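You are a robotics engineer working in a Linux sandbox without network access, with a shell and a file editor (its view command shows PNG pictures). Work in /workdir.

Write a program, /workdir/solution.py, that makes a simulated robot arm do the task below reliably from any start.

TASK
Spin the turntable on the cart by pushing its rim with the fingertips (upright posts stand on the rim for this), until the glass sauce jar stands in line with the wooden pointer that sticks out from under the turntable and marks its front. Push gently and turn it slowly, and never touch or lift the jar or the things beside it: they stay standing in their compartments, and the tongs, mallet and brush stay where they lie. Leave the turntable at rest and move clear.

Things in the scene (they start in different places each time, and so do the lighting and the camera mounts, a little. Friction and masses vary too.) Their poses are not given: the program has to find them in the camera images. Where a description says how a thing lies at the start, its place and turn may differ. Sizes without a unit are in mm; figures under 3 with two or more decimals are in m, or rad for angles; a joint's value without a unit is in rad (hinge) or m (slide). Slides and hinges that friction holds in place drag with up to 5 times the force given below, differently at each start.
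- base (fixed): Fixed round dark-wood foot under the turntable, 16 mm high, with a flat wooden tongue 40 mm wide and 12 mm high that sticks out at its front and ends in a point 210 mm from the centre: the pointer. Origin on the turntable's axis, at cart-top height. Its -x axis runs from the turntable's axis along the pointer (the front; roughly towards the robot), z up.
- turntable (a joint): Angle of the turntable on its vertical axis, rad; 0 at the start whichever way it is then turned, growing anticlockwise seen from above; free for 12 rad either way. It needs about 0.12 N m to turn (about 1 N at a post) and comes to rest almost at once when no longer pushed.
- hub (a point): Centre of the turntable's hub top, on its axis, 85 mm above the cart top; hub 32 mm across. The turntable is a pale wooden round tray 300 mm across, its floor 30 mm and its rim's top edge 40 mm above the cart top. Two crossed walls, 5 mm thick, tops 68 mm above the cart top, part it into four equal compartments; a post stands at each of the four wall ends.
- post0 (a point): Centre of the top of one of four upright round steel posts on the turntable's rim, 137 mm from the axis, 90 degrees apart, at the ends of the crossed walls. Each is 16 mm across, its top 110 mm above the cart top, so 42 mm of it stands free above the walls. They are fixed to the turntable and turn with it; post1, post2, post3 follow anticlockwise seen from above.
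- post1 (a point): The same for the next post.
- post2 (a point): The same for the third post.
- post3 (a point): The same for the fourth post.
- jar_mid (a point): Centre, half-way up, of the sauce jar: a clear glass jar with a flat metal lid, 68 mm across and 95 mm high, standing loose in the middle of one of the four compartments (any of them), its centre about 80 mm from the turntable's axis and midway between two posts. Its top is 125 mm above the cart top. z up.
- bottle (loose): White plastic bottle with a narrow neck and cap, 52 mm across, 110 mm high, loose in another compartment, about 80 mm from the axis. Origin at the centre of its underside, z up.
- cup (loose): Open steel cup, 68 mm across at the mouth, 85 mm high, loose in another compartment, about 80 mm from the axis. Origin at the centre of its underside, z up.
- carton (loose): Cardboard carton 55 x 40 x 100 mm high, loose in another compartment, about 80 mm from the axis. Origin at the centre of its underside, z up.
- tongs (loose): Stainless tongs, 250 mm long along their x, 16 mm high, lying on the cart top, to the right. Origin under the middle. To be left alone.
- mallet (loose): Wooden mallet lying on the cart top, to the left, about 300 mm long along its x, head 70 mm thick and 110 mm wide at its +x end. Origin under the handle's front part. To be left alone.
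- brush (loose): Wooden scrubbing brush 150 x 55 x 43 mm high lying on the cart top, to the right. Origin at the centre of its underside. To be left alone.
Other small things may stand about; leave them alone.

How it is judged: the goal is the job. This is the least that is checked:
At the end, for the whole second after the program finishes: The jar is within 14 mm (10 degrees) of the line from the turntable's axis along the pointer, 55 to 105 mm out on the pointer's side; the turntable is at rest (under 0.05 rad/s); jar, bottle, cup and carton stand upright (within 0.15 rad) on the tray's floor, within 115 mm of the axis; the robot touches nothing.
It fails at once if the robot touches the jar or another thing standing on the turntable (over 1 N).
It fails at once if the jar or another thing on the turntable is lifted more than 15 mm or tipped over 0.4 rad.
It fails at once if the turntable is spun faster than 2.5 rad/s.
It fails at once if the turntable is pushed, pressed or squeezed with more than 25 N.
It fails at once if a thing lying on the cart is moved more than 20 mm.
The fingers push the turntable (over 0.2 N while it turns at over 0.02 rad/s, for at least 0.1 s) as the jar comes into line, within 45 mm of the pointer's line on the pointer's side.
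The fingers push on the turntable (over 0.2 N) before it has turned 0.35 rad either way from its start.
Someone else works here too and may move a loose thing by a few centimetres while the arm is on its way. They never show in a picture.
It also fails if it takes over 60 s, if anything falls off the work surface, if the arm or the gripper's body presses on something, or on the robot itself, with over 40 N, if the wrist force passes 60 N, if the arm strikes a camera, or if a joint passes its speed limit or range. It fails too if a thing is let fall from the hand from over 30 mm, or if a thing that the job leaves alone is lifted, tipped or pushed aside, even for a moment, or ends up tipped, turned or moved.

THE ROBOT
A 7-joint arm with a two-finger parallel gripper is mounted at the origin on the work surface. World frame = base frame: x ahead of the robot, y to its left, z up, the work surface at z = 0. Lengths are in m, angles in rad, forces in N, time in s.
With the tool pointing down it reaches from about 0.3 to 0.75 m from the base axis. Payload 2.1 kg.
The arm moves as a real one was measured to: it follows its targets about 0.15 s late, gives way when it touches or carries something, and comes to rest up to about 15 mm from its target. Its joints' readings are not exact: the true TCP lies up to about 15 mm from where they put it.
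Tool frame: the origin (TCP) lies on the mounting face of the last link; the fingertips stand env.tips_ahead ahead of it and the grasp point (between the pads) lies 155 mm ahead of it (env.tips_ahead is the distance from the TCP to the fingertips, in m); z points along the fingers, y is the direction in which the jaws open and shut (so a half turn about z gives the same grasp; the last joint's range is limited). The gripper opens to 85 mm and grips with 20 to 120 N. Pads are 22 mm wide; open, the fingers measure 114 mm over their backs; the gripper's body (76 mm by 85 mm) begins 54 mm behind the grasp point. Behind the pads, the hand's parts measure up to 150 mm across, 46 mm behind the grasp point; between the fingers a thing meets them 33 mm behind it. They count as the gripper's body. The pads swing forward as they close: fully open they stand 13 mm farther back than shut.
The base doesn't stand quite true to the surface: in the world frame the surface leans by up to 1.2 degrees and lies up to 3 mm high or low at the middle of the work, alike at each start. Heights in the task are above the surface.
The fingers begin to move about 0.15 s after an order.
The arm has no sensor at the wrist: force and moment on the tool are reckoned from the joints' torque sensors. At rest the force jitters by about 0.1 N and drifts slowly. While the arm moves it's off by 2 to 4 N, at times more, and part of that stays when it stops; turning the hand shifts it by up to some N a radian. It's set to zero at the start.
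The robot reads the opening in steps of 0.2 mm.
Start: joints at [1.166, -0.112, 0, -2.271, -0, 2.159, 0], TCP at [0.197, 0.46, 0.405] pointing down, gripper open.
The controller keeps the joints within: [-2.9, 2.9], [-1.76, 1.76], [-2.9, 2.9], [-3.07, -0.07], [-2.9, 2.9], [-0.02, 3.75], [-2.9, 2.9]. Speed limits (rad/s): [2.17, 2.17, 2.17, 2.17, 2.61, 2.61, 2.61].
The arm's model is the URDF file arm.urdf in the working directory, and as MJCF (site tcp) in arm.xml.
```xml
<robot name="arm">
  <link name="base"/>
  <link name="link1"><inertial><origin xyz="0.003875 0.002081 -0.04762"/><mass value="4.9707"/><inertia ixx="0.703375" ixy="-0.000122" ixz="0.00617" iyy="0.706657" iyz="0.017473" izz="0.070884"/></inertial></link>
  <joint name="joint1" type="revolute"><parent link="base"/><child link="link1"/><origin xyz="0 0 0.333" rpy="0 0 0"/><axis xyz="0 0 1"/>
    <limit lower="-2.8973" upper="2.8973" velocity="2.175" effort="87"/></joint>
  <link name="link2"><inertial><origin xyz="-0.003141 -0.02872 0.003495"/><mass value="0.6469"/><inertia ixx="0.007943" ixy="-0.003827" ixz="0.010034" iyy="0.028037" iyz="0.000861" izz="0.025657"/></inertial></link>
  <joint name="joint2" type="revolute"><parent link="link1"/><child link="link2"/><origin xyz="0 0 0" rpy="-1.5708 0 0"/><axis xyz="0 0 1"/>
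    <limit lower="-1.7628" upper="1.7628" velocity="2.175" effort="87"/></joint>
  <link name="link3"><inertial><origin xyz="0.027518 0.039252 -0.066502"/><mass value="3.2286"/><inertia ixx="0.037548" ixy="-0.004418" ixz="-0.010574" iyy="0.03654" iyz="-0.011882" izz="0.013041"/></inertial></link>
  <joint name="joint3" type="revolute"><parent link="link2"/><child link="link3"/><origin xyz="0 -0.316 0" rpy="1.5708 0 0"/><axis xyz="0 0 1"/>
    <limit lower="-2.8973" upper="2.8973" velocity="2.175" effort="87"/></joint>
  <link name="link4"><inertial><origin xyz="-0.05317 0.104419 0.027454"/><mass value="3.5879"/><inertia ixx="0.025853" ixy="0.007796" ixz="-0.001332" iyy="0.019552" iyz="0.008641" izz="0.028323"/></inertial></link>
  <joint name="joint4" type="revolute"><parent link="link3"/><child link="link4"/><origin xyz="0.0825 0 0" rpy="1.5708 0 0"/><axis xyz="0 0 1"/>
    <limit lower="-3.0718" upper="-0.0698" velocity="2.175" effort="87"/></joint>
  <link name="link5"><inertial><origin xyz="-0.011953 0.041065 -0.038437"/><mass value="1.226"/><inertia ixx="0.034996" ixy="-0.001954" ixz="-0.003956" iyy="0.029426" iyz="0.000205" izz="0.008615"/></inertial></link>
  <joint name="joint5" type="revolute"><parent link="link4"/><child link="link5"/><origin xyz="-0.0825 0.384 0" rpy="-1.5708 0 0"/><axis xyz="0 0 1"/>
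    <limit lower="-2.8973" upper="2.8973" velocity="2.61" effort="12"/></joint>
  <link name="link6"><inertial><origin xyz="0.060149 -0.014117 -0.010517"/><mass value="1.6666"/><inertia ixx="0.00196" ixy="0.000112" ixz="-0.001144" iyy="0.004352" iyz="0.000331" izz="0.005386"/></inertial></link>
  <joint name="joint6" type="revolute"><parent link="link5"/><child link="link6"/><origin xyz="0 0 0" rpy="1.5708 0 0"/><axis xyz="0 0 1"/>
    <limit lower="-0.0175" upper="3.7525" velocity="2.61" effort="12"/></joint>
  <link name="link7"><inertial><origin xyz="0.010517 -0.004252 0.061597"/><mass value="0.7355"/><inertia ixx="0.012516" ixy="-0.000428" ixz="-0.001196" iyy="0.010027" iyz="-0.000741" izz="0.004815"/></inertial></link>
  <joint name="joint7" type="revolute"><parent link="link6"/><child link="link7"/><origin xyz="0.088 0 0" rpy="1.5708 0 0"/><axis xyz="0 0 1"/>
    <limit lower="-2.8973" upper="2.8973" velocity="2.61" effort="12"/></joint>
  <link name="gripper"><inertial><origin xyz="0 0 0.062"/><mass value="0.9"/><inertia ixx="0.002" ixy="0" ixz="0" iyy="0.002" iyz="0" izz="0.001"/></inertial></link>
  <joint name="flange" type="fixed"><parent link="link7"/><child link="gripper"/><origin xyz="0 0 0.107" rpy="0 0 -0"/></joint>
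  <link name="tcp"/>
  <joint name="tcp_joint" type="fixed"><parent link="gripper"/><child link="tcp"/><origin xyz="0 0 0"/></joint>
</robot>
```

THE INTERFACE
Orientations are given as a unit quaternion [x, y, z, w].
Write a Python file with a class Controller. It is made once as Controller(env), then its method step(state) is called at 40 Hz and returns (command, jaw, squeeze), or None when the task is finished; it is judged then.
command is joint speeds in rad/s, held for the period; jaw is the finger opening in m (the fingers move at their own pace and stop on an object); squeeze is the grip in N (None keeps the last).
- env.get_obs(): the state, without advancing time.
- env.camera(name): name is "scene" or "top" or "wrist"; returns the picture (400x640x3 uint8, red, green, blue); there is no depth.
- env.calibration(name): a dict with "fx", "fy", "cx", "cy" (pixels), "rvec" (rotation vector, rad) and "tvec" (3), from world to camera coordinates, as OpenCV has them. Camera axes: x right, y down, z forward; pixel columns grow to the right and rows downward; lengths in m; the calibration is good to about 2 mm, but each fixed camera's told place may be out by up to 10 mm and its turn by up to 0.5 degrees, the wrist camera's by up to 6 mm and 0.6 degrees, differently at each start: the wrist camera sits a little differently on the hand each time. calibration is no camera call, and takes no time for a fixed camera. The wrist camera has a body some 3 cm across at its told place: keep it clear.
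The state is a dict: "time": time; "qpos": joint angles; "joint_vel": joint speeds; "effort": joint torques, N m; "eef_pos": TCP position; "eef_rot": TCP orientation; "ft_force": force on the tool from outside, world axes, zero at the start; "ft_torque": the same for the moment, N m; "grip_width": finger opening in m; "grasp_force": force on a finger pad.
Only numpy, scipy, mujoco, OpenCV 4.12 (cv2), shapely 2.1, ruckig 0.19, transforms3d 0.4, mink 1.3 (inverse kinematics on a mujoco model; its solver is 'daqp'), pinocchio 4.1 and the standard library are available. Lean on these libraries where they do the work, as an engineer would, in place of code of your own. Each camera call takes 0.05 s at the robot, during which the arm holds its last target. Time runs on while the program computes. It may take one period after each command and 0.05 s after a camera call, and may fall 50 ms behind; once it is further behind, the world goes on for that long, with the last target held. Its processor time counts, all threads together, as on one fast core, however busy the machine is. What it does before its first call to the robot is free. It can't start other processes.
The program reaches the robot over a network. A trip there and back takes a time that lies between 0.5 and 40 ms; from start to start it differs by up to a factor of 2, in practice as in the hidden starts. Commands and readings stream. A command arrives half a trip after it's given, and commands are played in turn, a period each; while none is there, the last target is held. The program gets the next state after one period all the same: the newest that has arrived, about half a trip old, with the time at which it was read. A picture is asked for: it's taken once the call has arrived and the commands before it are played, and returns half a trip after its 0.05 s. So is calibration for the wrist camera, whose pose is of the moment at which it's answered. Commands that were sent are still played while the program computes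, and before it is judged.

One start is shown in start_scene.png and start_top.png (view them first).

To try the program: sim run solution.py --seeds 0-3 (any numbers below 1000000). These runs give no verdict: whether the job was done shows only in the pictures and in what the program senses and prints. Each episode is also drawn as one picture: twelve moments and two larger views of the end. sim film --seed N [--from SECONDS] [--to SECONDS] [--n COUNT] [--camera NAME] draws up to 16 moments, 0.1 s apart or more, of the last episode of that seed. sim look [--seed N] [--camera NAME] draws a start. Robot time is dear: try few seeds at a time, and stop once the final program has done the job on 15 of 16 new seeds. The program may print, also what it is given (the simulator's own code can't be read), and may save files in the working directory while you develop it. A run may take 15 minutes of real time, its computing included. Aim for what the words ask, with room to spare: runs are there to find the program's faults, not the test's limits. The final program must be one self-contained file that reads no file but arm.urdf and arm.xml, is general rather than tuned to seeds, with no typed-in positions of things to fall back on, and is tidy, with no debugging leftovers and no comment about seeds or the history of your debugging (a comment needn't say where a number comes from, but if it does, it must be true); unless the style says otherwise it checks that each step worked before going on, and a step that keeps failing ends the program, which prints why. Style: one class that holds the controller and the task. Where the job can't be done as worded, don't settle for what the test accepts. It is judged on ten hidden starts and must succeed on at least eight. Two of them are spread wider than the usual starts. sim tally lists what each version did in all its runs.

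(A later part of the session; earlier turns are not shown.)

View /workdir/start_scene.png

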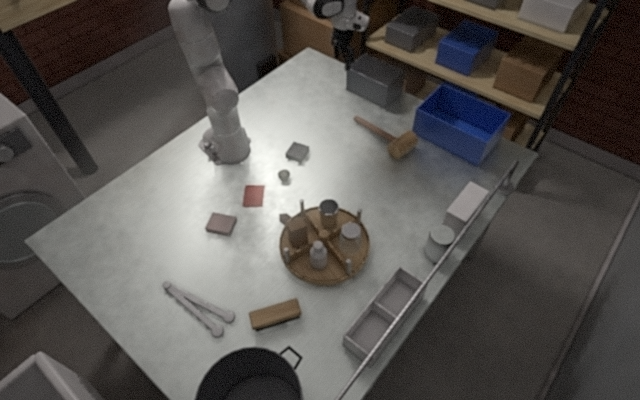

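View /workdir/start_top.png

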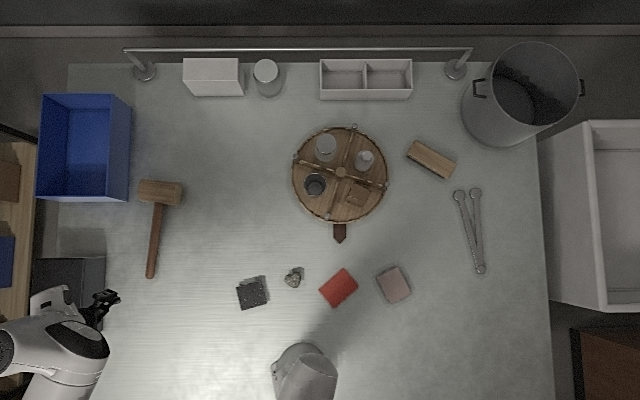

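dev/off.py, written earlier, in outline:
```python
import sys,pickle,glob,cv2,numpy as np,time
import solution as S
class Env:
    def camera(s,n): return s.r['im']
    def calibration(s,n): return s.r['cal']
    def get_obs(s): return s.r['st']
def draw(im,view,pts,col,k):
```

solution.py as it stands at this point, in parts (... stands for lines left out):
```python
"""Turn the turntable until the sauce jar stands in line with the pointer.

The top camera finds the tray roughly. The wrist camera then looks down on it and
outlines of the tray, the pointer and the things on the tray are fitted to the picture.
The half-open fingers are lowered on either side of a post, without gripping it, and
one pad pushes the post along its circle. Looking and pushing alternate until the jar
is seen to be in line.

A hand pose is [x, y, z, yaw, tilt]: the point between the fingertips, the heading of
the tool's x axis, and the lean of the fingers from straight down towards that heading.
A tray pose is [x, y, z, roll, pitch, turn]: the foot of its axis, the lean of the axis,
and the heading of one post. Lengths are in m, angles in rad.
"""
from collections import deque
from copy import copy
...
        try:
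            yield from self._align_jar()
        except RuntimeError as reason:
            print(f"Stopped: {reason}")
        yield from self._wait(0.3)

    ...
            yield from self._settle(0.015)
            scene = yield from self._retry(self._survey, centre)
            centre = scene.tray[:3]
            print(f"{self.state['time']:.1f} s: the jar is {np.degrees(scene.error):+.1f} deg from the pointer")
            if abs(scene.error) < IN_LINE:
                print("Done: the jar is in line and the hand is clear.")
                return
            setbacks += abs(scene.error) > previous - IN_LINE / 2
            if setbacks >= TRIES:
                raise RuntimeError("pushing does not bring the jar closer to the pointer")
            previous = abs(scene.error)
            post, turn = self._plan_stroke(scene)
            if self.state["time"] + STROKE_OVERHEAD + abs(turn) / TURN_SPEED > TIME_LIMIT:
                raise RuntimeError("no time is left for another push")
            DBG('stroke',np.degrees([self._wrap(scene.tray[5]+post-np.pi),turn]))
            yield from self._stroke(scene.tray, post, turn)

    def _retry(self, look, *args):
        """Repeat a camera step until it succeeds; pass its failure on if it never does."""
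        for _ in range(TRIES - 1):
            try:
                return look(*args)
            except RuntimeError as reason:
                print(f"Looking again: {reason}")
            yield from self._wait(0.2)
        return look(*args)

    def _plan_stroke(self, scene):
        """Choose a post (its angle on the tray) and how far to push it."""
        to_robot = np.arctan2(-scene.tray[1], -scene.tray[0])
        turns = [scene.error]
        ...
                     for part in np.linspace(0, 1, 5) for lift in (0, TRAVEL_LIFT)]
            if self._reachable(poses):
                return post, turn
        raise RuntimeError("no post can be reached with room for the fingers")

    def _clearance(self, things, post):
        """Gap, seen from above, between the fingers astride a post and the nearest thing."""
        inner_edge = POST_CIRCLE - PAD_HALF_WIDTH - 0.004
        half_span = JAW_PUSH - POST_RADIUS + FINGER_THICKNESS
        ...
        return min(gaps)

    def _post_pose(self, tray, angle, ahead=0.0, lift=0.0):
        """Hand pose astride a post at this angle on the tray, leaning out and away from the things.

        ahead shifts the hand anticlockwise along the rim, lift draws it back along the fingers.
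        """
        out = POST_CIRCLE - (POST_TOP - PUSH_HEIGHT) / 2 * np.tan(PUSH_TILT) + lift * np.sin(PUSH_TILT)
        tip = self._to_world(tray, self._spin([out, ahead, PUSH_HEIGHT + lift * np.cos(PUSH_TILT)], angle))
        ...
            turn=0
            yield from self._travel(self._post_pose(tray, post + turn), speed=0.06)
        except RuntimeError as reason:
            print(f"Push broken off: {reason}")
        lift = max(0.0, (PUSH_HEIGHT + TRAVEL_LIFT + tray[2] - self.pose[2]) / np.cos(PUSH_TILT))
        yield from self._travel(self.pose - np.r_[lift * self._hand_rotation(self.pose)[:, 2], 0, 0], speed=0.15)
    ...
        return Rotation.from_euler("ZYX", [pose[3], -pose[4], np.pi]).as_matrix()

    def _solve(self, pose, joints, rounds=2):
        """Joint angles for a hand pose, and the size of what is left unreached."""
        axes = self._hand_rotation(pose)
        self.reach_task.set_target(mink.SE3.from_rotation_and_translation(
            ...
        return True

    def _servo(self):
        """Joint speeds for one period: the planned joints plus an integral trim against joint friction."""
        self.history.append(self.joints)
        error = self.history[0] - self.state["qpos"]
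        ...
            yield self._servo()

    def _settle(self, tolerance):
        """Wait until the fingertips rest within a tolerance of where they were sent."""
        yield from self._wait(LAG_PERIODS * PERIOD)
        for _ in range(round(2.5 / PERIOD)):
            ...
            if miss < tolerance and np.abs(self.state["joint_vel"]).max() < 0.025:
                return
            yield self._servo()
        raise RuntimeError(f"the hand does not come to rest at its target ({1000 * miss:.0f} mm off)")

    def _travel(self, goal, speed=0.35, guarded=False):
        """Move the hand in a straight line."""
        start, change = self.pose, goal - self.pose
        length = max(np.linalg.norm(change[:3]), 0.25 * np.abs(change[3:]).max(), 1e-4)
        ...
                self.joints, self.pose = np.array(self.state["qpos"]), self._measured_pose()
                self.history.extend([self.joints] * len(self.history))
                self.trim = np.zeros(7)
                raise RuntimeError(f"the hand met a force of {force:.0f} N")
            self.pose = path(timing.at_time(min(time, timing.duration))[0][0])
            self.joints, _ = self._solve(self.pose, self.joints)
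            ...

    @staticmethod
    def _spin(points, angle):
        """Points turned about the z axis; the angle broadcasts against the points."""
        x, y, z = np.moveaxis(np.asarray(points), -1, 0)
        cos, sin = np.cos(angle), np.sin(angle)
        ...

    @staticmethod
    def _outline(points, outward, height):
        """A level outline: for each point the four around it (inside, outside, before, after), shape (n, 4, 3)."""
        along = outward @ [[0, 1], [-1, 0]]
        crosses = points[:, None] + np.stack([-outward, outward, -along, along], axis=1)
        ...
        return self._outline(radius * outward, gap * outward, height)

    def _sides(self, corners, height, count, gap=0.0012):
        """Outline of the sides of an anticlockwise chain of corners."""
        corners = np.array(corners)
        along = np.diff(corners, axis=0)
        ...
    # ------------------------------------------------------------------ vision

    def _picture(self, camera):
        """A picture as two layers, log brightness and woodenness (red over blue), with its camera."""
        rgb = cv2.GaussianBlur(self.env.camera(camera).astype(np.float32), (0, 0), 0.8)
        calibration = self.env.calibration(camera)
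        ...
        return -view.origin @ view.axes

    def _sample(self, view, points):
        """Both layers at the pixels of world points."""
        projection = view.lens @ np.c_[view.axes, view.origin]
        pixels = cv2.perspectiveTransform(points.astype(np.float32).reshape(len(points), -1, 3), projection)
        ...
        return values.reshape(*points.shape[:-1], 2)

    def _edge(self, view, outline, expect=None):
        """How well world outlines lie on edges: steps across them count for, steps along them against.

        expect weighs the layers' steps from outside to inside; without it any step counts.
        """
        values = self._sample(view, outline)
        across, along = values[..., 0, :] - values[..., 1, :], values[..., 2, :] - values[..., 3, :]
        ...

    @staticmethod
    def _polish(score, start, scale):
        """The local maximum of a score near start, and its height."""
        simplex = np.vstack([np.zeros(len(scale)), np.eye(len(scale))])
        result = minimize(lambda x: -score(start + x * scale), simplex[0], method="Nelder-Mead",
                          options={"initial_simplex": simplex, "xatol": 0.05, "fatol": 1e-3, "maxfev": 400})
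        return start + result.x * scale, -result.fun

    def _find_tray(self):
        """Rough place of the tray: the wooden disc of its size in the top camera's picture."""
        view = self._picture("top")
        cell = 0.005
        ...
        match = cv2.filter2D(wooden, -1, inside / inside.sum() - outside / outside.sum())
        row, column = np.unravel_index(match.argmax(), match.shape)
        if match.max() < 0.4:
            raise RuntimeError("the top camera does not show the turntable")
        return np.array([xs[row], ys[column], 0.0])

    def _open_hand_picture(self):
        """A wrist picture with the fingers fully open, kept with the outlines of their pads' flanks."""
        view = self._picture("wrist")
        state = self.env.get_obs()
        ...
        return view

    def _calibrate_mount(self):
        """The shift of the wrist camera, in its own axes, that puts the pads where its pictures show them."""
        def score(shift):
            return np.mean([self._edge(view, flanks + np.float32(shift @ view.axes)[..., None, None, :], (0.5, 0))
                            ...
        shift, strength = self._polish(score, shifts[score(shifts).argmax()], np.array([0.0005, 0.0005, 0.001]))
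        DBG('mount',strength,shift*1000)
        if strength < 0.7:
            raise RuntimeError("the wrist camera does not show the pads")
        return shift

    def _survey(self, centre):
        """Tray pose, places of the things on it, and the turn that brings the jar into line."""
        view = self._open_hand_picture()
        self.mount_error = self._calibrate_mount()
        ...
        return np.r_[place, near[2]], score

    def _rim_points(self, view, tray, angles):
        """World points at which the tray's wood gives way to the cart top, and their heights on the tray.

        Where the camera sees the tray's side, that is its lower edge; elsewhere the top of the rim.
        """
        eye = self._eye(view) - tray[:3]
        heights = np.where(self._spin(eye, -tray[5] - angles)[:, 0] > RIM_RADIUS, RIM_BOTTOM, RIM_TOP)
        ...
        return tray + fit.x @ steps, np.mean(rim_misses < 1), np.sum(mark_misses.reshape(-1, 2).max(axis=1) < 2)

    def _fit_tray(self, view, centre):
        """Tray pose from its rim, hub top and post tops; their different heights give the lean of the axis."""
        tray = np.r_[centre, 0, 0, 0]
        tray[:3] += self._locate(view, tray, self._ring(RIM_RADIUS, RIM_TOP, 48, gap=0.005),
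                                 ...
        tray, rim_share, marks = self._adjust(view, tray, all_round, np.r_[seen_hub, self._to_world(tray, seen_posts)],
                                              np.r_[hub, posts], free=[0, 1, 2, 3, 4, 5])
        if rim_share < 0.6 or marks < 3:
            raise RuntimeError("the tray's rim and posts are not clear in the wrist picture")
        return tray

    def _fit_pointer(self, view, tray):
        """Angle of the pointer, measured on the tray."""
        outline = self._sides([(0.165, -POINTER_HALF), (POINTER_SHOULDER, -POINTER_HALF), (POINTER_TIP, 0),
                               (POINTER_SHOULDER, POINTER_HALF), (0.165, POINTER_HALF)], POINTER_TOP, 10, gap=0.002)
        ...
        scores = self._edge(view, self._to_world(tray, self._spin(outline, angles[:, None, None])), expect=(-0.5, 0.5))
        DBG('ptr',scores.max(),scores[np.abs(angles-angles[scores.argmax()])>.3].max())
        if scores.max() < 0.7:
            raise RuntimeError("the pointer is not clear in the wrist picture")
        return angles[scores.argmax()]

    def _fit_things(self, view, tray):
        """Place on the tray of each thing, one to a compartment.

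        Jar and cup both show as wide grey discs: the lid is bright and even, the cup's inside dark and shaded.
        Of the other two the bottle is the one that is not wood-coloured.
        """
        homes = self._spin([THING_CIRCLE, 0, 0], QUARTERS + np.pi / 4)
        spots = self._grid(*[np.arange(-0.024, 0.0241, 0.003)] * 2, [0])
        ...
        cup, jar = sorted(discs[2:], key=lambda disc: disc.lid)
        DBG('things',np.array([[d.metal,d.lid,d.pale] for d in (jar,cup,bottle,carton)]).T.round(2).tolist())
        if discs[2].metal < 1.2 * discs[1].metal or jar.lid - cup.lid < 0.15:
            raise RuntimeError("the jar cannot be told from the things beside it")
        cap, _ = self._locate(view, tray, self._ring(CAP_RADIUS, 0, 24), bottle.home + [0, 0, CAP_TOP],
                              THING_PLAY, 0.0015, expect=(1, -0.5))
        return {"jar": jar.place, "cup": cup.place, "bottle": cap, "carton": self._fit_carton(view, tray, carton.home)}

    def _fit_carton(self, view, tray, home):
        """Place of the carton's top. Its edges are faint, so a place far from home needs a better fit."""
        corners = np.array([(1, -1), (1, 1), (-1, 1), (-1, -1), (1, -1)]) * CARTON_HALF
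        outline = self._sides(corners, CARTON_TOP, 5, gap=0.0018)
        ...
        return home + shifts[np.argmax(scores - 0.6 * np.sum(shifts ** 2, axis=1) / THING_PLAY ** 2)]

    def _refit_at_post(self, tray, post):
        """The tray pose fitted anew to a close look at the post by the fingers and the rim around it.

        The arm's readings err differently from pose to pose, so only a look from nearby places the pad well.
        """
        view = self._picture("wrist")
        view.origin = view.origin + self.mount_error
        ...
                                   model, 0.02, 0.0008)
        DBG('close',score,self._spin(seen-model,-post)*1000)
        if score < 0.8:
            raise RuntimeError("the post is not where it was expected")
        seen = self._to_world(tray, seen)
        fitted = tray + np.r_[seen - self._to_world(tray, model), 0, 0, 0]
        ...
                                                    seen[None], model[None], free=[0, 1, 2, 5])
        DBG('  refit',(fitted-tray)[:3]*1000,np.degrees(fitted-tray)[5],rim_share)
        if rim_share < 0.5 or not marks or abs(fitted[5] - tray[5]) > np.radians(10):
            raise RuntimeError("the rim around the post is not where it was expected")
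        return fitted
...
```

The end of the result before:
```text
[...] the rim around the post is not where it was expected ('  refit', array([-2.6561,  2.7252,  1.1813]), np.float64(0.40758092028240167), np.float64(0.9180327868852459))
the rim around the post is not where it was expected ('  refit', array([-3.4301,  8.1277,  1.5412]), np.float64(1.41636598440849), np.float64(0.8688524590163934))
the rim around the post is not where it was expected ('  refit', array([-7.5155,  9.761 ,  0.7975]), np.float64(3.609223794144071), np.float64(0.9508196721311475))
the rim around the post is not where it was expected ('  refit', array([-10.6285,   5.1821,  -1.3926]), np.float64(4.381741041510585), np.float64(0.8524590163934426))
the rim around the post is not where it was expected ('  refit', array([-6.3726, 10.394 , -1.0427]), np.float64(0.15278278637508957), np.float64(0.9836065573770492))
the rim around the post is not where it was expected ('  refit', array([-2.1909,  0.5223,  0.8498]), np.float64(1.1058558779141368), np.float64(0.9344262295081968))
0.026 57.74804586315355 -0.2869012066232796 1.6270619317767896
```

```bash
cd /workdir; cat > solution.py <<'E'
"""Turn the turntable until the sauce jar stands in line with the pointer.

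The top camera finds the tray roughly. The wrist camera then looks down on it, and
outlines of the tray, the pointer and the things on the tray are fitted to the picture.
The half-open fingers are lowered on either side of a post, without gripping it, and
one pad pushes the post along its circle in short legs, each checked by a close look.
Looking from above and pushing alternate until the jar is seen to be in line.

A hand pose is [x, y, z, yaw, tilt]: the point between the fingertips, the heading of
the tool's x axis, and the lean of the fingers from straight down towards that heading.
A tray pose is [x, y, z, roll, pitch, turn]: the foot of its axis, the lean of the axis,
and the heading of one post. Lengths are in m, angles in rad.
"""
from collections import deque
from copy import copy
from types import SimpleNamespace

import cv2
import mink
import mujoco
import numpy as np
from ruckig import InputParameter, Ruckig, Trajectory
from scipy.optimize import least_squares, minimize
from scipy.spatial.transform import Rotation

# Turntable; heights are above the cart top.
RIM_RADIUS, RIM_BOTTOM, RIM_TOP = 0.1495, 0.020, 0.040
HUB_RADIUS, HUB_TOP = 0.016, 0.085
WALL_HALF, WALL_TOP = 0.0025, 0.068
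POST_CIRCLE, POST_RADIUS, POST_TOP_RADIUS, POST_TOP = 0.137, 0.008, 0.0075, 0.110
POINTER_HALF, POINTER_SHOULDER, POINTER_TIP, POINTER_TOP = 0.020, 0.190, 0.210, 0.012
QUARTERS = np.arange(4) * np.pi / 2

# Things on the tray; each is sought within THING_PLAY of the middle of a compartment.
THING_CIRCLE, THING_PLAY = 0.080, 0.032
THING_RADIUS = {"jar": 0.034, "cup": 0.034, "bottle": 0.026, "carton": 0.034}
LID_RADIUS, LID_TOP = 0.029, 0.125
CAP_RADIUS, CAP_TOP, BOTTLE_SHOULDER = 0.014, 0.140, 0.105
CARTON_HALF, CARTON_TOP = np.array([0.0275, 0.020]), 0.130

# Gripper.
JAW_OPEN, JAW_PUSH, SQUEEZE = 0.085, 0.044, 20.0
PAD_HALF_WIDTH, FINGER_THICKNESS = 0.011, 0.0145
TIP_RETREAT = 0.003  # of the fingertips at JAW_PUSH, against shut
# The pale flank of a fully open pad: its ends behind the shut fingertips, its sides behind the pad's face.
FLANK_ENDS, FLANK_SIDES = np.array([0.015, 0.049]), np.array([0.0017, 0.0068])

# Servo.
PERIOD, LAG_PERIODS = 0.025, 8
TRIM_GAIN, TRIM_LIMIT = 2.5, 0.06
JOINT_SPEED, JOINT_SPEED_CAP, JOINT_MARGIN = 1.15, 1.45, 0.08

# Task.
LOOK_OFFSETS = np.array([[0.048, -0.030, 0.310], [0.025, 0.0, 0.330], [0.025, -0.065, 0.330]])
LOOK_TILT = -0.14
PUSH_HEIGHT, PUSH_TILT = 0.086, 0.2
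HOVER_LIFT, TRAVEL_LIFT = 0.045, 0.100
TURN_SPEED, TURN_ACCELERATION = 0.35, 0.7
SECTOR = np.radians(100)  # posts are pushed within this angle of the side that faces the robot
LONGEST_LEG, SHORTEST_LEG = np.radians(50), np.radians(1.5)
IN_LINE = np.radians(3)
MIN_CLEARANCE, GOOD_CLEARANCE = 0.006, 0.020
FORCE_LIMIT = 12.0
TIME_LIMIT, STROKE_OVERHEAD = 59.0, 15.0
TRIES = 3

# Vision.
EDGE_NOISE = 0.05
WOODEN = 0.17


class Controller:
    def __init__(self, env):
        self.env = env
        cv2.setNumThreads(1)
        model = mujoco.MjModel.from_xml_path("arm.xml")
        self.joint_range = model.jnt_range.copy()
        self.arm = mink.Configuration(model)
        self.reach_task = mink.FrameTask("tcp", "site", position_cost=1.0, orientation_cost=0.5)
        self.elbow_task = mink.PostureTask(model, cost=[0, 0, 0.02, 0, 0, 0, 0])
        self.elbow_task.set_target(np.zeros(7))
        self.tip_offset = env.tips_ahead - TIP_RETREAT
        self.pad_pictures = deque(maxlen=3)
        self.mount_error = np.zeros(3)
        self.jaw = JAW_OPEN
        self.job = self._run()

    def step(self, state):
        self.state = state
        speeds = next(self.job, None)
        return None if speeds is None else (speeds, self.jaw, SQUEEZE)

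    # ---------------------------------------------------------------- task

    def _run(self):
        self._start_servo()
        try:
            yield from self._align_jar()
        except RuntimeError as reason:
            print(f"Stopped: {reason}")
        yield from self._wait(0.2)

    def _align_jar(self):
        centre = yield from self._retry(self._find_tray)
        self._open_hand_picture()
        setbacks, previous = 0, np.inf
        while True:
            scene = yield from self._look_from_above(centre)
            centre, off = scene.tray[:3], abs(scene.error)
            print(f"{self.state['time']:.1f} s: the jar is {np.degrees(scene.error):+.1f} deg from the pointer")
            if off < IN_LINE:
                print("Done: the jar is in line and the hand is clear.")
                return
            if off > previous - SHORTEST_LEG:
                setbacks += 1
            if setbacks >= TRIES:
                raise RuntimeError("pushing does not bring the jar closer to the pointer")
            previous = off
            post, turn = self._plan_stroke(scene)
            if self.state["time"] + STROKE_OVERHEAD + 1.5 * abs(turn) / TURN_SPEED > TIME_LIMIT:
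                raise RuntimeError("no time is left for another push")
            yield from self._stroke(scene.tray, post, turn)

    def _retry(self, look, *args):
        """Repeat a camera step until it succeeds; pass its failure on if it never does."""
        for _ in range(TRIES - 1):
            try:
                return look(*args)
            except RuntimeError as reason:
                print(f"Looking again: {reason}")
            yield from self._wait(0.2)
        return look(*args)

    def _look_from_above(self, centre):
        """Survey the tray with the open hand well above it, from another place if glare or a finger is in the way."""
        self.jaw = JAW_OPEN
        for offset in LOOK_OFFSETS:
            pose = np.r_[centre + offset, 0, LOOK_TILT]
            # Over a far tray the fingers lean outwards, which spares reach; the pointer must stay in the picture.
            while not self._reachable([pose]) and pose[4] < 0.3:
                pose += [-0.017, 0, 0, 0, 0.05]
            try:
                if not self._reachable([pose]):
                    raise RuntimeError("the place above the tray is out of reach")
                yield from self._travel(pose)
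                yield from self._settle(0.015)
                return self._survey(centre)
            except RuntimeError as reason:
                print(f"Look failed: {reason}")
        raise RuntimeError("no look from above gave a clear view of the tray")

    def _plan_stroke(self, scene):
        """Choose a post (its angle on the tray) and how far to push it."""
        to_robot = np.arctan2(-scene.tray[1], -scene.tray[0])
        options = []
        for post in QUARTERS:
            start = self._wrap(scene.tray[5] + post - to_robot)
            room = self._clearance(scene.things, post)
            if abs(start) > SECTOR or room < MIN_CLEARANCE:
                continue
            for sector in (SECTOR, SECTOR / 2):
                turn = np.clip(start + scene.error, min(start, -sector), max(start, sector)) - start
                left_over = abs(scene.error - turn)
                cost = 3 * left_over + abs(start + turn / 2) + 300 * max(0, GOOD_CLEARANCE - room)
                if abs(turn) > SHORTEST_LEG:
                    options.append((cost, post, turn))
        for _, post, turn in sorted(options):
            if self._reachable([self._post_pose(scene.tray, post + part * turn, lift=lift)
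                                for part in np.linspace(0, 1, 5) for lift in (0, TRAVEL_LIFT)]):
                return post, turn
        raise RuntimeError("no post can be reached with room for the fingers")

    def _clearance(self, things, post):
        """Gap, seen from above, between the fingers astride a post and the nearest thing."""
        inner_edge = POST_CIRCLE - PAD_HALF_WIDTH - (POST_TOP - PUSH_HEIGHT) * np.tan(PUSH_TILT)
        half_span = JAW_PUSH - POST_RADIUS + FINGER_THICKNESS
        gaps = []
        for name, place in things.items():
            out, across, _ = self._spin(place, -post)
            gaps.append(np.hypot(max(inner_edge - out, 0), max(abs(across) - half_span, 0)) - THING_RADIUS[name])
        return min(gaps)

    def _post_pose(self, tray, angle, ahead=0.0, lift=0.0):
        """Hand pose astride a post at this angle on the tray, leaning out and away from the things.

        ahead shifts the hand anticlockwise along the rim, lift draws it back along the fingers.
        """
        out = POST_CIRCLE - (POST_TOP - PUSH_HEIGHT) / 2 * np.tan(PUSH_TILT) + lift * np.sin(PUSH_TILT)
        tip = self._to_world(tray, self._spin([out, ahead, PUSH_HEIGHT + lift * np.cos(PUSH_TILT)], angle))
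        return np.r_[tip, self._wrap(tray[5] + angle + np.pi), PUSH_TILT]

    def _stroke(self, tray, post, turn):
        """Straddle a post, push it through the turn, and lift the hand off again whatever happens."""
        self.jaw = JAW_PUSH
        above = self._post_pose(tray, post, lift=TRAVEL_LIFT)
        yield from self._travel(above)
        try:
            yield from self._travel(self._post_pose(tray, post, lift=HOVER_LIFT), speed=0.12, guarded=True)
            yield from self._settle(0.006)
            tray = yield from self._retry(self._refit_at_post, tray, post)
            yield from self._travel(self._post_pose(tray, post, lift=HOVER_LIFT), speed=0.06, guarded=True)
            yield from self._settle(0.004)
            if abs(self.state["grip_width"] - JAW_PUSH) > 0.004:
                raise RuntimeError("the fingers are not at their opening for pushing")
            yield from self._travel(self._post_pose(tray, post), speed=0.06, guarded=True)
            yield from self._push(tray, post, turn)
        except RuntimeError as reason:
            print(f"Push broken off: {reason}")
        lift = max(0.0, above[2] - self.pose[2]) / np.cos(self.pose[4])
        yield from self._travel(self.pose - np.r_[lift * self._hand_rotation(self.pose)[:, 2], 0, 0], speed=0.15)

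    def _push(self, tray, post, turn):
        """Push the straddled post with the pad behind it, leg by leg, then take the pad off it."""
        goal, sense = tray[5] + turn, np.sign(turn)
        slack = sense * (self.state["grip_width"] / 2 - POST_RADIUS)
        for _ in range(int(abs(turn) / LONGEST_LEG) + TRIES):
            left = sense * (goal - tray[5])
            if left < SHORTEST_LEG:
                break
            leg = left / np.ceil(left / LONGEST_LEG)
            yield from self._travel(self._post_pose(tray, post, slack), speed=0.025, guarded=True)
            yield from self._follow(lambda part: self._post_pose(tray, post + part * sense * leg, slack),
                                    TURN_SPEED / leg, TURN_ACCELERATION / leg, guarded=True)
            yield from self._settle(0.004)
            tray = yield from self._retry(self._refit_at_post, tray + [0, 0, 0, 0, 0, sense * leg], post)
        yield from self._travel(self._post_pose(tray, post), speed=0.06, guarded=True)

    # ---------------------------------------------------------------- motion

    def _start_servo(self):
        self.sent = np.array(self.state["qpos"], dtype=float)
        self._hold_here()

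    def _hold_here(self):
        """Make the arm's present place its target."""
        self.joints = np.array(self.state["qpos"], dtype=float)
        self.pose = self._measured_pose()
        self.history = deque([self.joints] * (LAG_PERIODS + 1), maxlen=LAG_PERIODS + 1)
        self.trim = np.zeros(7)

    def _measured_pose(self):
        axes = Rotation.from_quat(self.state["eef_rot"]).as_matrix()
        tip = self.state["eef_pos"] + self.tip_offset * axes[:, 2]
        return np.r_[tip, np.arctan2(axes[1, 0], axes[0, 0]), np.arcsin(axes[2, 0])]

    @staticmethod
    def _hand_rotation(pose):
        return Rotation.from_euler("ZYX", [pose[3], -pose[4], np.pi]).as_matrix()

    def _solve(self, pose, joints, rounds=2):
        """Joint angles for a hand pose, and the size of what is left unreached."""
        axes = self._hand_rotation(pose)
        self.reach_task.set_target(mink.SE3.from_rotation_and_translation(
            mink.SO3.from_matrix(axes), pose[:3] - self.tip_offset * axes[:, 2]))
        self.arm.update(joints)
        for _ in range(rounds):
            change = mink.solve_ik(self.arm, [self.reach_task, self.elbow_task], 1.0, "daqp", damping=1e-4)
            self.arm.integrate_inplace(change / max(1.0, np.abs(change).max() / 0.4), 1.0)
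        return self.arm.q, np.linalg.norm(self.reach_task.compute_error(self.arm))

    def _reachable(self, poses):
        joints = self.joints
        for pose in poses:
            joints, miss = self._solve(pose, joints, rounds=10)
            margin = np.minimum(joints - self.joint_range[:, 0], self.joint_range[:, 1] - joints).min()
            if miss > 0.002 or margin < JOINT_MARGIN:
                return False
        return True

    def _servo(self):
        """Joint speeds for one period: the planned joints plus an integral trim against joint friction."""
        self.history.append(self.joints)
        error = self.history[0] - self.state["qpos"]
        self.trim = np.clip(self.trim + TRIM_GAIN * PERIOD * error, -TRIM_LIMIT, TRIM_LIMIT)
        target = np.clip(self.joints + self.trim, *self.joint_range.T)
        speeds = np.clip((target - self.sent) / PERIOD, -JOINT_SPEED_CAP, JOINT_SPEED_CAP)
        self.sent = self.sent + speeds * PERIOD
        return speeds

    def _wait(self, seconds):
        for _ in range(round(seconds / PERIOD)):
            yield self._servo()

    def _settle(self, tolerance):
        """Wait until the fingertips rest within a tolerance of where they were sent."""
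        yield from self._wait(LAG_PERIODS * PERIOD)
        for _ in range(round(2.5 / PERIOD)):
            miss = np.linalg.norm(self._measured_pose()[:3] - self.pose[:3])
            if miss < tolerance and np.abs(self.state["joint_vel"]).max() < 0.025:
                return
            yield self._servo()
        raise RuntimeError(f"the hand does not come to rest at its target ({1000 * miss:.0f} mm off)")

    def _travel(self, goal, speed=0.35, guarded=False):
        """Move the hand in a straight line."""
        start, change = self.pose, goal - self.pose
        length = max(np.linalg.norm(change[:3]), 0.2 * np.abs(change[3:]).max(), 1e-4)
        yield from self._follow(lambda part: start + part * change, speed / length, 0.7 / length, guarded)

    def _follow(self, path, speed, acceleration, guarded):
        """Move the hand smoothly along path(0..1), no faster than the joints should go.

        A guarded move gives way and gives up when the force on the hand changes by too much.
        """
        samples = [self.joints]
        for part in np.linspace(0.1, 1, 10):
            samples.append(self._solve(path(part), samples[-1], rounds=3)[0])
        steepest = max(10 * np.abs(np.diff(samples, axis=0)).max(), 1e-6)
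        speed, acceleration = min(speed, JOINT_SPEED / steepest), min(acceleration, 2.5 * JOINT_SPEED / steepest)
        limits, timing = InputParameter(1), Trajectory(1)
        limits.current_position, limits.target_position = [0.0], [1.0]
        limits.max_velocity, limits.max_acceleration, limits.max_jerk = [speed], [acceleration], [6 * acceleration]
        Ruckig(1).calculate(limits, timing)

        first_force = np.array(self.state["ft_force"])
        for time in np.arange(PERIOD, timing.duration + PERIOD, PERIOD):
            force = np.linalg.norm(self.state["ft_force"] - first_force)
            if guarded and force > FORCE_LIMIT:
                self._hold_here()
                raise RuntimeError(f"the hand met a force of {force:.0f} N")
            self.pose = path(timing.at_time(min(time, timing.duration))[0][0])
            self.joints, _ = self._solve(self.pose, self.joints)
            yield self._servo()

    # ---------------------------------------------------------------- geometry

    @staticmethod
    def _wrap(angle):
        return (angle + np.pi) % (2 * np.pi) - np.pi

    @staticmethod
    def _spin(points, angle):
        """Points turned about the z axis; the angle broadcasts against the points."""
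        x, y, z = np.moveaxis(np.asarray(points), -1, 0)
        cos, sin = np.cos(angle), np.sin(angle)
        return np.stack(np.broadcast_arrays(cos * x - sin * y, sin * x + cos * y, z), axis=-1)

    @staticmethod
    def _to_world(tray, points):
        placement = np.c_[Rotation.from_euler("XYZ", tray[3:]).as_matrix(), tray[:3]]
        return cv2.transform(points.reshape(1, -1, 3), placement).reshape(points.shape)

    @staticmethod
    def _grid(*axes):
        return np.stack(np.meshgrid(*axes, indexing="ij"), axis=-1).reshape(-1, len(axes))

    @staticmethod
    def _outline(points, outward, height):
        """A level outline: for each point the four around it (inside, outside, before, after), shape (n, 4, 3)."""
        along = outward @ [[0, 1], [-1, 0]]
        crosses = points[:, None] + np.stack([-outward, outward, -along, along], axis=1)
        return np.concatenate([crosses, np.full((len(points), 4, 1), height)], axis=-1).astype(np.float32)

    def _ring(self, radius, height, count, gap=0.0012):
        """Outline of a circle about the z axis."""
        angle = np.linspace(0, 2 * np.pi, count, endpoint=False)
        outward = np.c_[np.cos(angle), np.sin(angle)]
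        return self._outline(radius * outward, gap * outward, height)

    def _sides(self, corners, height, count, gap=0.0012):
        """Outline of the sides of an anticlockwise chain of corners."""
        corners = np.array(corners)
        along = np.diff(corners, axis=0)
        points = corners[:-1, None] + np.linspace(0.1, 0.9, count)[:, None] * along[:, None]
        outward = along @ [[0, -1], [1, 0]] / np.linalg.norm(along, axis=1, keepdims=True)
        return self._outline(points.reshape(-1, 2), gap * np.repeat(outward, count, axis=0), height)

    # ---------------------------------------------------------------- pictures

    def _picture(self, camera):
        """A picture as two layers, log brightness and woodenness (red over blue), with its camera."""
        rgb = cv2.GaussianBlur(self.env.camera(camera).astype(np.float32), (0, 0), 0.8)
        told = self.env.calibration(camera)
        grey = (rgb[..., 0] + rgb[..., 1] + rgb[..., 2]) / 3 + 12
        wood = (rgb[..., 0] - rgb[..., 2]) / grey
        tint = float(np.percentile(wood[::4, ::4], 30))
        return SimpleNamespace(
            layers=cv2.merge([np.log(grey), wood - tint]),
            axes=Rotation.from_rotvec(told["rvec"]).as_matrix(), origin=np.array(told["tvec"], dtype=float),
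            lens=np.array([[told["fx"], 0, told["cx"]], [0, told["fy"], told["cy"]], [0, 0, 1]]))

    @staticmethod
    def _sample(view, points):
        """Both layers at the pixels of world points."""
        projection = view.lens @ np.c_[view.axes, view.origin]
        pixels = cv2.perspectiveTransform(np.asarray(points, np.float32).reshape(len(points), -1, 3), projection)
        values = cv2.remap(view.layers, pixels, None, cv2.INTER_LINEAR, borderMode=cv2.BORDER_REPLICATE)
        return values.reshape(*points.shape[:-1], 2)

    def _edge(self, view, outline, expect=None):
        """How well world outlines lie on edges: steps across them count for, steps along them against.

        expect weighs the layers' steps from outside to inside; without it any step counts.
        """
        values = self._sample(view, outline)
        across, along = values[..., 0, :] - values[..., 1, :], values[..., 2, :] - values[..., 3, :]
        if expect is None:
            across, along = (step[..., 0] ** 2 + step[..., 1] ** 2 for step in (across, along))
        else:
            weights = np.float32(expect)
            across, along = np.maximum(across @ weights, 0) ** 2, (along @ weights) ** 2
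        return np.log((across + EDGE_NOISE ** 2) / (along + EDGE_NOISE ** 2)).mean(axis=-1)

    @staticmethod
    def _polish(score, start, scale):
        """The local maximum of a score near start, and its height."""
        simplex = np.vstack([np.zeros(len(scale)), np.eye(len(scale))])
        result = minimize(lambda x: -score(start + x * scale), simplex[0], method="Nelder-Mead",
                          options={"initial_simplex": simplex, "xatol": 0.05, "fatol": 1e-3, "maxfev": 200})
        return start + result.x * scale, -result.fun

    def _locate(self, view, tray, outline, near, span, step, expect=None):
        """The place on the tray, level with near and within span of it, where an outline fits best, and its score."""
        across = np.arange(-span, span + step / 2, step)
        places = (near + self._grid(across, across, [0])).astype(np.float32)
        scores = self._edge(view, self._to_world(tray, outline + places[:, None, None]), expect)
        place, score = self._polish(
            lambda xy: self._edge(view, self._to_world(tray, outline + np.r_[xy, near[2]]), expect),
            places[scores.argmax(), :2], np.full(2, step / 2))
        return np.r_[place, near[2]], score

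    # ---------------------------------------------------------------- wrist camera mount

    def _open_hand_picture(self):
        """A wrist picture with the fingers fully open, kept with the outlines of their pads' flanks."""
        view = self._picture("wrist")
        state = self.env.get_obs()
        tip, root = self.env.tips_ahead - FLANK_ENDS
        near, far = state["grip_width"] / 2 + FLANK_SIDES
        flank = self._sides([(far, tip), (near, tip), (near, root), (far, root), (far, tip)],
                            -PAD_HALF_WIDTH, 4, gap=0.0008)[..., [2, 0, 1]]
        flanks = np.concatenate([flank, flank * [1, -1, 1]])
        flanks = flanks @ Rotation.from_quat(state["eef_rot"]).as_matrix().T + state["eef_pos"]
        self.pad_pictures.append((copy(view), flanks.astype(np.float32)))
        return view

    def _calibrate_mount(self):
        """The shift of the wrist camera, in its own axes, that puts the pads where its pictures show them."""
        def score(shift):
            return np.mean([self._edge(view, flanks + np.float32(shift @ view.axes)[..., None, None, :], (0.5, 0))
                            for view, flanks in self.pad_pictures], axis=0)

        across = np.arange(-0.008, 0.0081, 0.001)
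        shifts = self._grid(across, across, across[::2])
        shift, strength = self._polish(score, shifts[score(shifts).argmax()], np.array([0.0005, 0.0005, 0.001]))
        if strength < 0.7:
            raise RuntimeError("the wrist camera does not show the pads")
        return shift

    # ---------------------------------------------------------------- the tray

    def _find_tray(self):
        """Rough place of the tray: the wooden disc of its size in the top camera's picture."""
        view = self._picture("top")
        cell = 0.005
        xs, ys = np.arange(0.1, 1.0, cell), np.arange(-0.6, 0.6, cell)
        plane = self._grid(xs, ys, [RIM_TOP]).reshape(len(xs), len(ys), 3)
        wooden = (self._sample(view, plane)[..., 1] > WOODEN).astype(np.float32)
        offsets = np.arange(-36, 37) * cell
        radius = np.hypot(*np.meshgrid(offsets, offsets))
        inside = (radius > RIM_RADIUS - 0.04) & (radius < RIM_RADIUS)
        outside = (radius > RIM_RADIUS) & (radius < RIM_RADIUS + 0.03)
        match = cv2.filter2D(wooden, -1, inside / inside.sum() - outside / outside.sum())
        if match.max() < 0.4:
            raise RuntimeError("the top camera does not show the turntable")
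        row, column = np.unravel_index(match.argmax(), match.shape)
        return np.array([xs[row], ys[column], 0.0])

    def _survey(self, centre):
        """Tray pose, places of the things on it, and the turn that brings the jar into line."""
        view = self._open_hand_picture()
        self.mount_error = self._calibrate_mount()
        view.origin = view.origin + self.mount_error
        tray = self._fit_tray(view, centre)
        pointer = self._fit_pointer(view, tray)
        things = self._fit_things(view, tray)
        error = self._wrap(pointer - np.arctan2(things["jar"][1], things["jar"][0]))
        return SimpleNamespace(tray=tray, things=things, error=error)

    def _rim_points(self, view, tray, angles, eye):
        """World points at which the tray's wood gives way to the cart top, and their heights on the tray.

        Where the camera sees the tray's side, that is its lower edge; elsewhere the top of the rim.
        """
        side_seen = self._spin(eye - tray[:3], -tray[5] - angles)[:, 0] > RIM_RADIUS
        heights = np.where(side_seen, RIM_BOTTOM, RIM_TOP)
        spoke = self._grid(RIM_RADIUS + np.arange(-0.01, 0.0101, 0.0005), [0], [0])
        spokes = self._to_world(tray, self._spin(spoke, angles[:, None]) + heights[:, None, None] * [0, 0, 1])
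        values = self._sample(view, spokes)
        wood = values[..., 1] * np.exp(values[..., 0])
        return spokes[np.arange(len(angles)), (wood[:, :-6] - wood[:, 6:]).argmax(axis=1) + 3], heights

    def _adjust(self, view, tray, angles, seen, marks, free, rim_weight=0.4):
        """Fit the free terms of a tray pose to the rim at these angles and to marks on it, seen at world points.

        Returns the pose, the share of the rim that agrees with it, and the number of marks that do.
        """
        eye = -view.origin @ view.axes
        rim, rim_heights = self._rim_points(view, tray, angles, eye)
        rays, heights = np.r_[rim, seen] - eye, np.r_[rim_heights, marks[:, 2]]
        steps = np.diag([0.001] * 3 + [0.01] * 3)[free]

        def misses_mm(change):
            pose = tray + change @ steps
            axes = Rotation.from_euler("XYZ", pose[3:]).as_matrix()
            start, ways = (eye - pose[:3]) @ axes, rays @ axes
            hits = start[:2] + ways[:, :2] * ((heights - start[2]) / ways[:, 2])[:, None]
            radial = np.linalg.norm(hits[:len(rim)], axis=1) - RIM_RADIUS
            return 1000 * np.r_[rim_weight * radial, (hits[len(rim):] - marks[:, :2]).ravel()]

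        fit = least_squares(misses_mm, np.zeros(len(free)), loss="cauchy", f_scale=0.7, xtol=1e-3, max_nfev=40)
        rim_misses, mark_misses = np.split(np.abs(fit.fun), [len(rim)])
        return (tray + fit.x @ steps, np.mean(rim_misses < 2.5 * rim_weight),
                np.sum(mark_misses.reshape(-1, 2).max(axis=1) < 2.5))

    def _fit_tray(self, view, centre):
        """Tray pose from its rim, hub top and post tops; their different heights give the lean of the axis."""
        tray = np.r_[centre, 0, 0, 0]
        tray[:3] += self._locate(view, tray, self._ring(RIM_RADIUS, RIM_TOP, 48, gap=0.005),
                                 np.zeros(3), 0.048, 0.004, expect=(0, 0.3))[0]
        all_round = np.linspace(0, 2 * np.pi, 90, endpoint=False)
        hub = np.array([[0, 0, HUB_TOP]])
        found, _ = self._locate(view, tray, self._ring(HUB_RADIUS, 0, 32), hub[0], 0.009, 0.001, expect=(1, 0))
        seen_hub = self._to_world(tray, found[None])
        tray, _, _ = self._adjust(view, tray, all_round, seen_hub, hub, free=[0, 1, 2, 3, 4])

        post_top = self._ring(POST_TOP_RADIUS, 0, 24, gap=0.001)
        posts = self._spin([POST_CIRCLE, 0, POST_TOP], QUARTERS)
        wall = np.concatenate([self._sides([(0.025, -WALL_HALF), (0.12, -WALL_HALF)], WALL_TOP, 8),
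                               self._sides([(0.12, WALL_HALF), (0.025, WALL_HALF)], WALL_TOP, 8)])
        walls = np.concatenate(self._spin(wall, QUARTERS[:, None, None]))
        tops = np.concatenate(post_top + posts[:, None, None])
        turns = np.radians(np.arange(0, 90, 0.5))[:, None, None]
        scores = (self._edge(view, self._to_world(tray, self._spin(walls, turns)), expect=(1, 0))
                  + self._edge(view, self._to_world(tray, self._spin(tops, turns))))
        tray[5] += turns.flat[scores.argmax()]

        found = np.array([self._locate(view, tray, post_top, post, 0.005, 0.001)[0] for post in posts])
        tray, rim_share, marks = self._adjust(view, tray, all_round, np.r_[seen_hub, self._to_world(tray, found)],
                                              np.r_[hub, posts], free=[0, 1, 2, 3, 4, 5])
        if rim_share < 0.6 or marks < 4:
            raise RuntimeError("the tray's rim and posts are not clear in the wrist picture")
        return tray

    def _refit_at_post(self, tray, post):
        """The tray pose fitted anew to a close look at the post by the fingers and the rim around it.

        The arm's readings err differently from pose to pose, so only a look from nearby places the pad well.
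        """
        view = self._picture("wrist")
        view.origin = view.origin + self.mount_error
        mark = self._spin([POST_CIRCLE, 0, POST_TOP], post)
        found, score = self._locate(view, tray, self._ring(POST_TOP_RADIUS, 0, 32, gap=0.0007), mark, 0.02, 0.0008)
        if score < 0.8:
            raise RuntimeError("the post is not where it was expected")
        seen = self._to_world(tray, found)
        fitted = tray + np.r_[seen - self._to_world(tray, mark), 0, 0, 0]
        for _ in range(2):
            fitted, rim_share, marks = self._adjust(view, fitted, post + np.radians(np.arange(-75, 76, 2.5)),
                                                    seen[None], mark[None], free=[0, 1, 2, 5], rim_weight=0.25)
        change = np.abs(fitted - tray)
        if rim_share < 0.5 or not marks or change[2] > 0.012 or change[5] > np.radians(7):
            raise RuntimeError("the post and the rim around it are not where they were expected")
        return fitted

    def _fit_pointer(self, view, tray):
        """Angle of the pointer, measured on the tray."""
        root = RIM_RADIUS + 0.015
        outline = self._sides([(root, -POINTER_HALF), (POINTER_SHOULDER, -POINTER_HALF), (POINTER_TIP, 0),
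                               (POINTER_SHOULDER, POINTER_HALF), (root, POINTER_HALF)], POINTER_TOP, 10, gap=0.002)
        angles = np.pi - tray[5] + np.radians(np.arange(-90, 90, 0.2))
        scores = self._edge(view, self._to_world(tray, self._spin(outline, angles[:, None, None])), expect=(-0.5, 0.5))
        if scores.max() < 0.9:
            raise RuntimeError("the pointer is not clear in the wrist picture")
        return angles[scores.argmax()]

    # ---------------------------------------------------------------- the things on the tray

    def _fit_things(self, view, tray):
        """Place on the tray of each thing, one to a compartment.

        Jar and cup both show as wide grey discs: the lid is bright and even, the cup's inside dark and shaded.
        Of the other two, the bottle is the one that is not wood-coloured.
        """
        across = np.arange(-0.024, 0.0241, 0.003)
        spots = self._grid(across, across, [0])
        spots = spots[np.linalg.norm(spots, axis=1) < 0.025]
        cells = []
        for home in self._spin([THING_CIRCLE, 0, 0], QUARTERS + np.pi / 4):
            place, edge = self._locate(view, tray, self._ring(LID_RADIUS, 0, 32, gap=0.0015),
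                                       home + [0, 0, LID_TOP], THING_PLAY, 0.002)
            light, wood = self._sample(view, self._to_world(tray, place + spots)).T
            middle = self._sample(view, self._to_world(tray, home + [0, 0, BOTTLE_SHOULDER] + 1.5 * spots))[:, 1]
            cells.append(SimpleNamespace(home=home, place=place, disc=edge * np.mean(wood < WOODEN) ** 2,
                                         lid=np.median(light) - 3 * light.std(), pale=np.mean(middle < WOODEN)))
        cells.sort(key=lambda cell: cell.disc)
        carton, bottle = sorted(cells[:2], key=lambda cell: cell.pale)
        cup, jar = sorted(cells[2:], key=lambda cell: cell.lid)
        if cells[2].disc < 1.2 * cells[1].disc or jar.lid - cup.lid < 0.2:
            raise RuntimeError("the jar cannot be told from the things beside it")
        cap, _ = self._locate(view, tray, self._ring(CAP_RADIUS, 0, 24), bottle.home + [0, 0, CAP_TOP],
                              THING_PLAY, 0.0015, expect=(1, -0.5))
        return {"jar": jar.place, "cup": cup.place, "bottle": cap, "carton": self._fit_carton(view, tray, carton.home)}

    def _fit_carton(self, view, tray, home):
        """Place of the carton's top. Its edges are faint, so a place far from home needs a better fit."""
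        corners = np.array([(1, -1), (1, 1), (-1, 1), (-1, -1), (1, -1)]) * CARTON_HALF
        outline = self._sides(corners, CARTON_TOP, 5, gap=0.0018)
        across = np.linspace(-THING_PLAY, THING_PLAY, 27)
        shifts = self._grid(across, across, [0])
        places = (home + shifts).astype(np.float32)[:, None, None]
        scores = np.max([self._edge(view, self._to_world(tray, self._spin(outline, turn).astype(np.float32) + places))
                         for turn in np.radians(np.arange(0, 180, 7.5))], axis=0)
        return home + shifts[np.argmax(scores - 0.6 * np.sum(shifts ** 2, axis=1) / THING_PLAY ** 2)]
E
cat > dev/reach.py <<'E'
import sys; sys.path.insert(0,'dev')
from off import *
from types import SimpleNamespace as N
c=S.Controller(Env()); q0=np.array([1.166,-.112,0,-2.271,0,2.159,0])
import logging; logging.disable(logging.WARNING)
th={n:c._spin([.08,0,0],np.pi/4+a) for n,a in zip(S.THING_RADIUS,S.QUARTERS)}
for x in (.45,.5,.56,.62,.68):
  for y in (-.3,-.15,0,.15,.3):
    c.joints=q0; pose=np.r_[[x,y,0]+S.LOOK_OFFSETS[0],0,S.LOOK_TILT]; ok=c._reachable([pose]); q,m=c._solve(pose,q0,15); c.joints=q
    worst=0;fail=0;part=0;mg=9
    for t in np.radians([0,20,45,70]):
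      for e in np.radians([-170,-130,-60,5,60,130,170]):
        tray=np.array([x,y,0,0,0,t])
        try: p,tn=c._plan_stroke(N(tray=tray,things=th,error=e))
        except RuntimeError: fail+=1; continue
        part+=abs(e)<2.4 and abs(tn-e)>.05
        qq=[c._solve(c._post_pose(tray,p),q,15)[0]]
        for u in np.linspace(0,1,16)[1:]: qq.append(c._solve(c._post_pose(tray,p+u*tn),qq[-1],3)[0])
        worst=max(worst,np.abs(np.diff(qq,axis=0)).max()*15/abs(tn)*.35)
    print(x,y,ok,q[3].round(2),'fail',fail,'partial',part,'max joint speed %.2f'%worst)
E
python dev/reach.py
```

```text
0.45 -0.3 True -1.63 fail 0 partial 2 max joint speed 0.83
0.45 -0.15 True -1.89 fail 3 partial 10 max joint speed 0.57
0.45 0 True -1.99 fail 6 partial 12 max joint speed 0.46
0.45 0.15 True -1.95 fail 3 partial 10 max joint speed 0.60
0.45 0.3 True -1.75 fail 0 partial 2 max joint speed 0.83
0.5 -0.3 True -1.41 fail 0 partial 2 max joint speed 0.78
0.5 -0.15 True -1.7 fail 0 partial 1 max joint speed 0.84
0.5 0 True -1.81 fail 0 partial 8 max joint speed 0.85
0.5 0.15 True -1.76 fail 0 partial 1 max joint speed 0.84
0.5 0.3 True -1.55 fail 0 partial 2 max joint speed 0.78
0.56 -0.3 True -1.04 fail 0 partial 1 max joint speed 0.73
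0.56 -0.15 True -1.41 fail 0 partial 1 max joint speed 0.79
0.56 0 True -1.54 fail 0 partial 2 max joint speed 0.81
0.56 0.15 True -1.49 fail 0 partial 1 max joint speed 0.79
0.56 0.3 True -1.23 fail 0 partial 1 max joint speed 0.73
0.62 -0.3 False -0.85 fail 0 partial 2 max joint speed 0.67
0.62 -0.15 True -1.0 fail 0 partial 1 max joint speed 0.73
0.62 0 True -1.18 fail 0 partial 2 max joint speed 0.75
0.62 0.15 True -1.11 fail 0 partial 1 max joint speed 0.73
0.62 0.3 True -0.52 fail 0 partial 2 max joint speed 0.68
0.68 -0.3 False -0.75 fail 0 partial 2 max joint speed 0.63
0.68 -0.15 False -0.58 fail 0 partial 1 max joint speed 0.67
0.68 0 False -0.24 fail 28 partial 0 max joint speed 0.00
0.68 0.15 False -0.27 fail 28 partial 0 max joint speed 0.00
0.68 0.3 False -0.27 fail 28 partial 0 max joint speed 0.00
```

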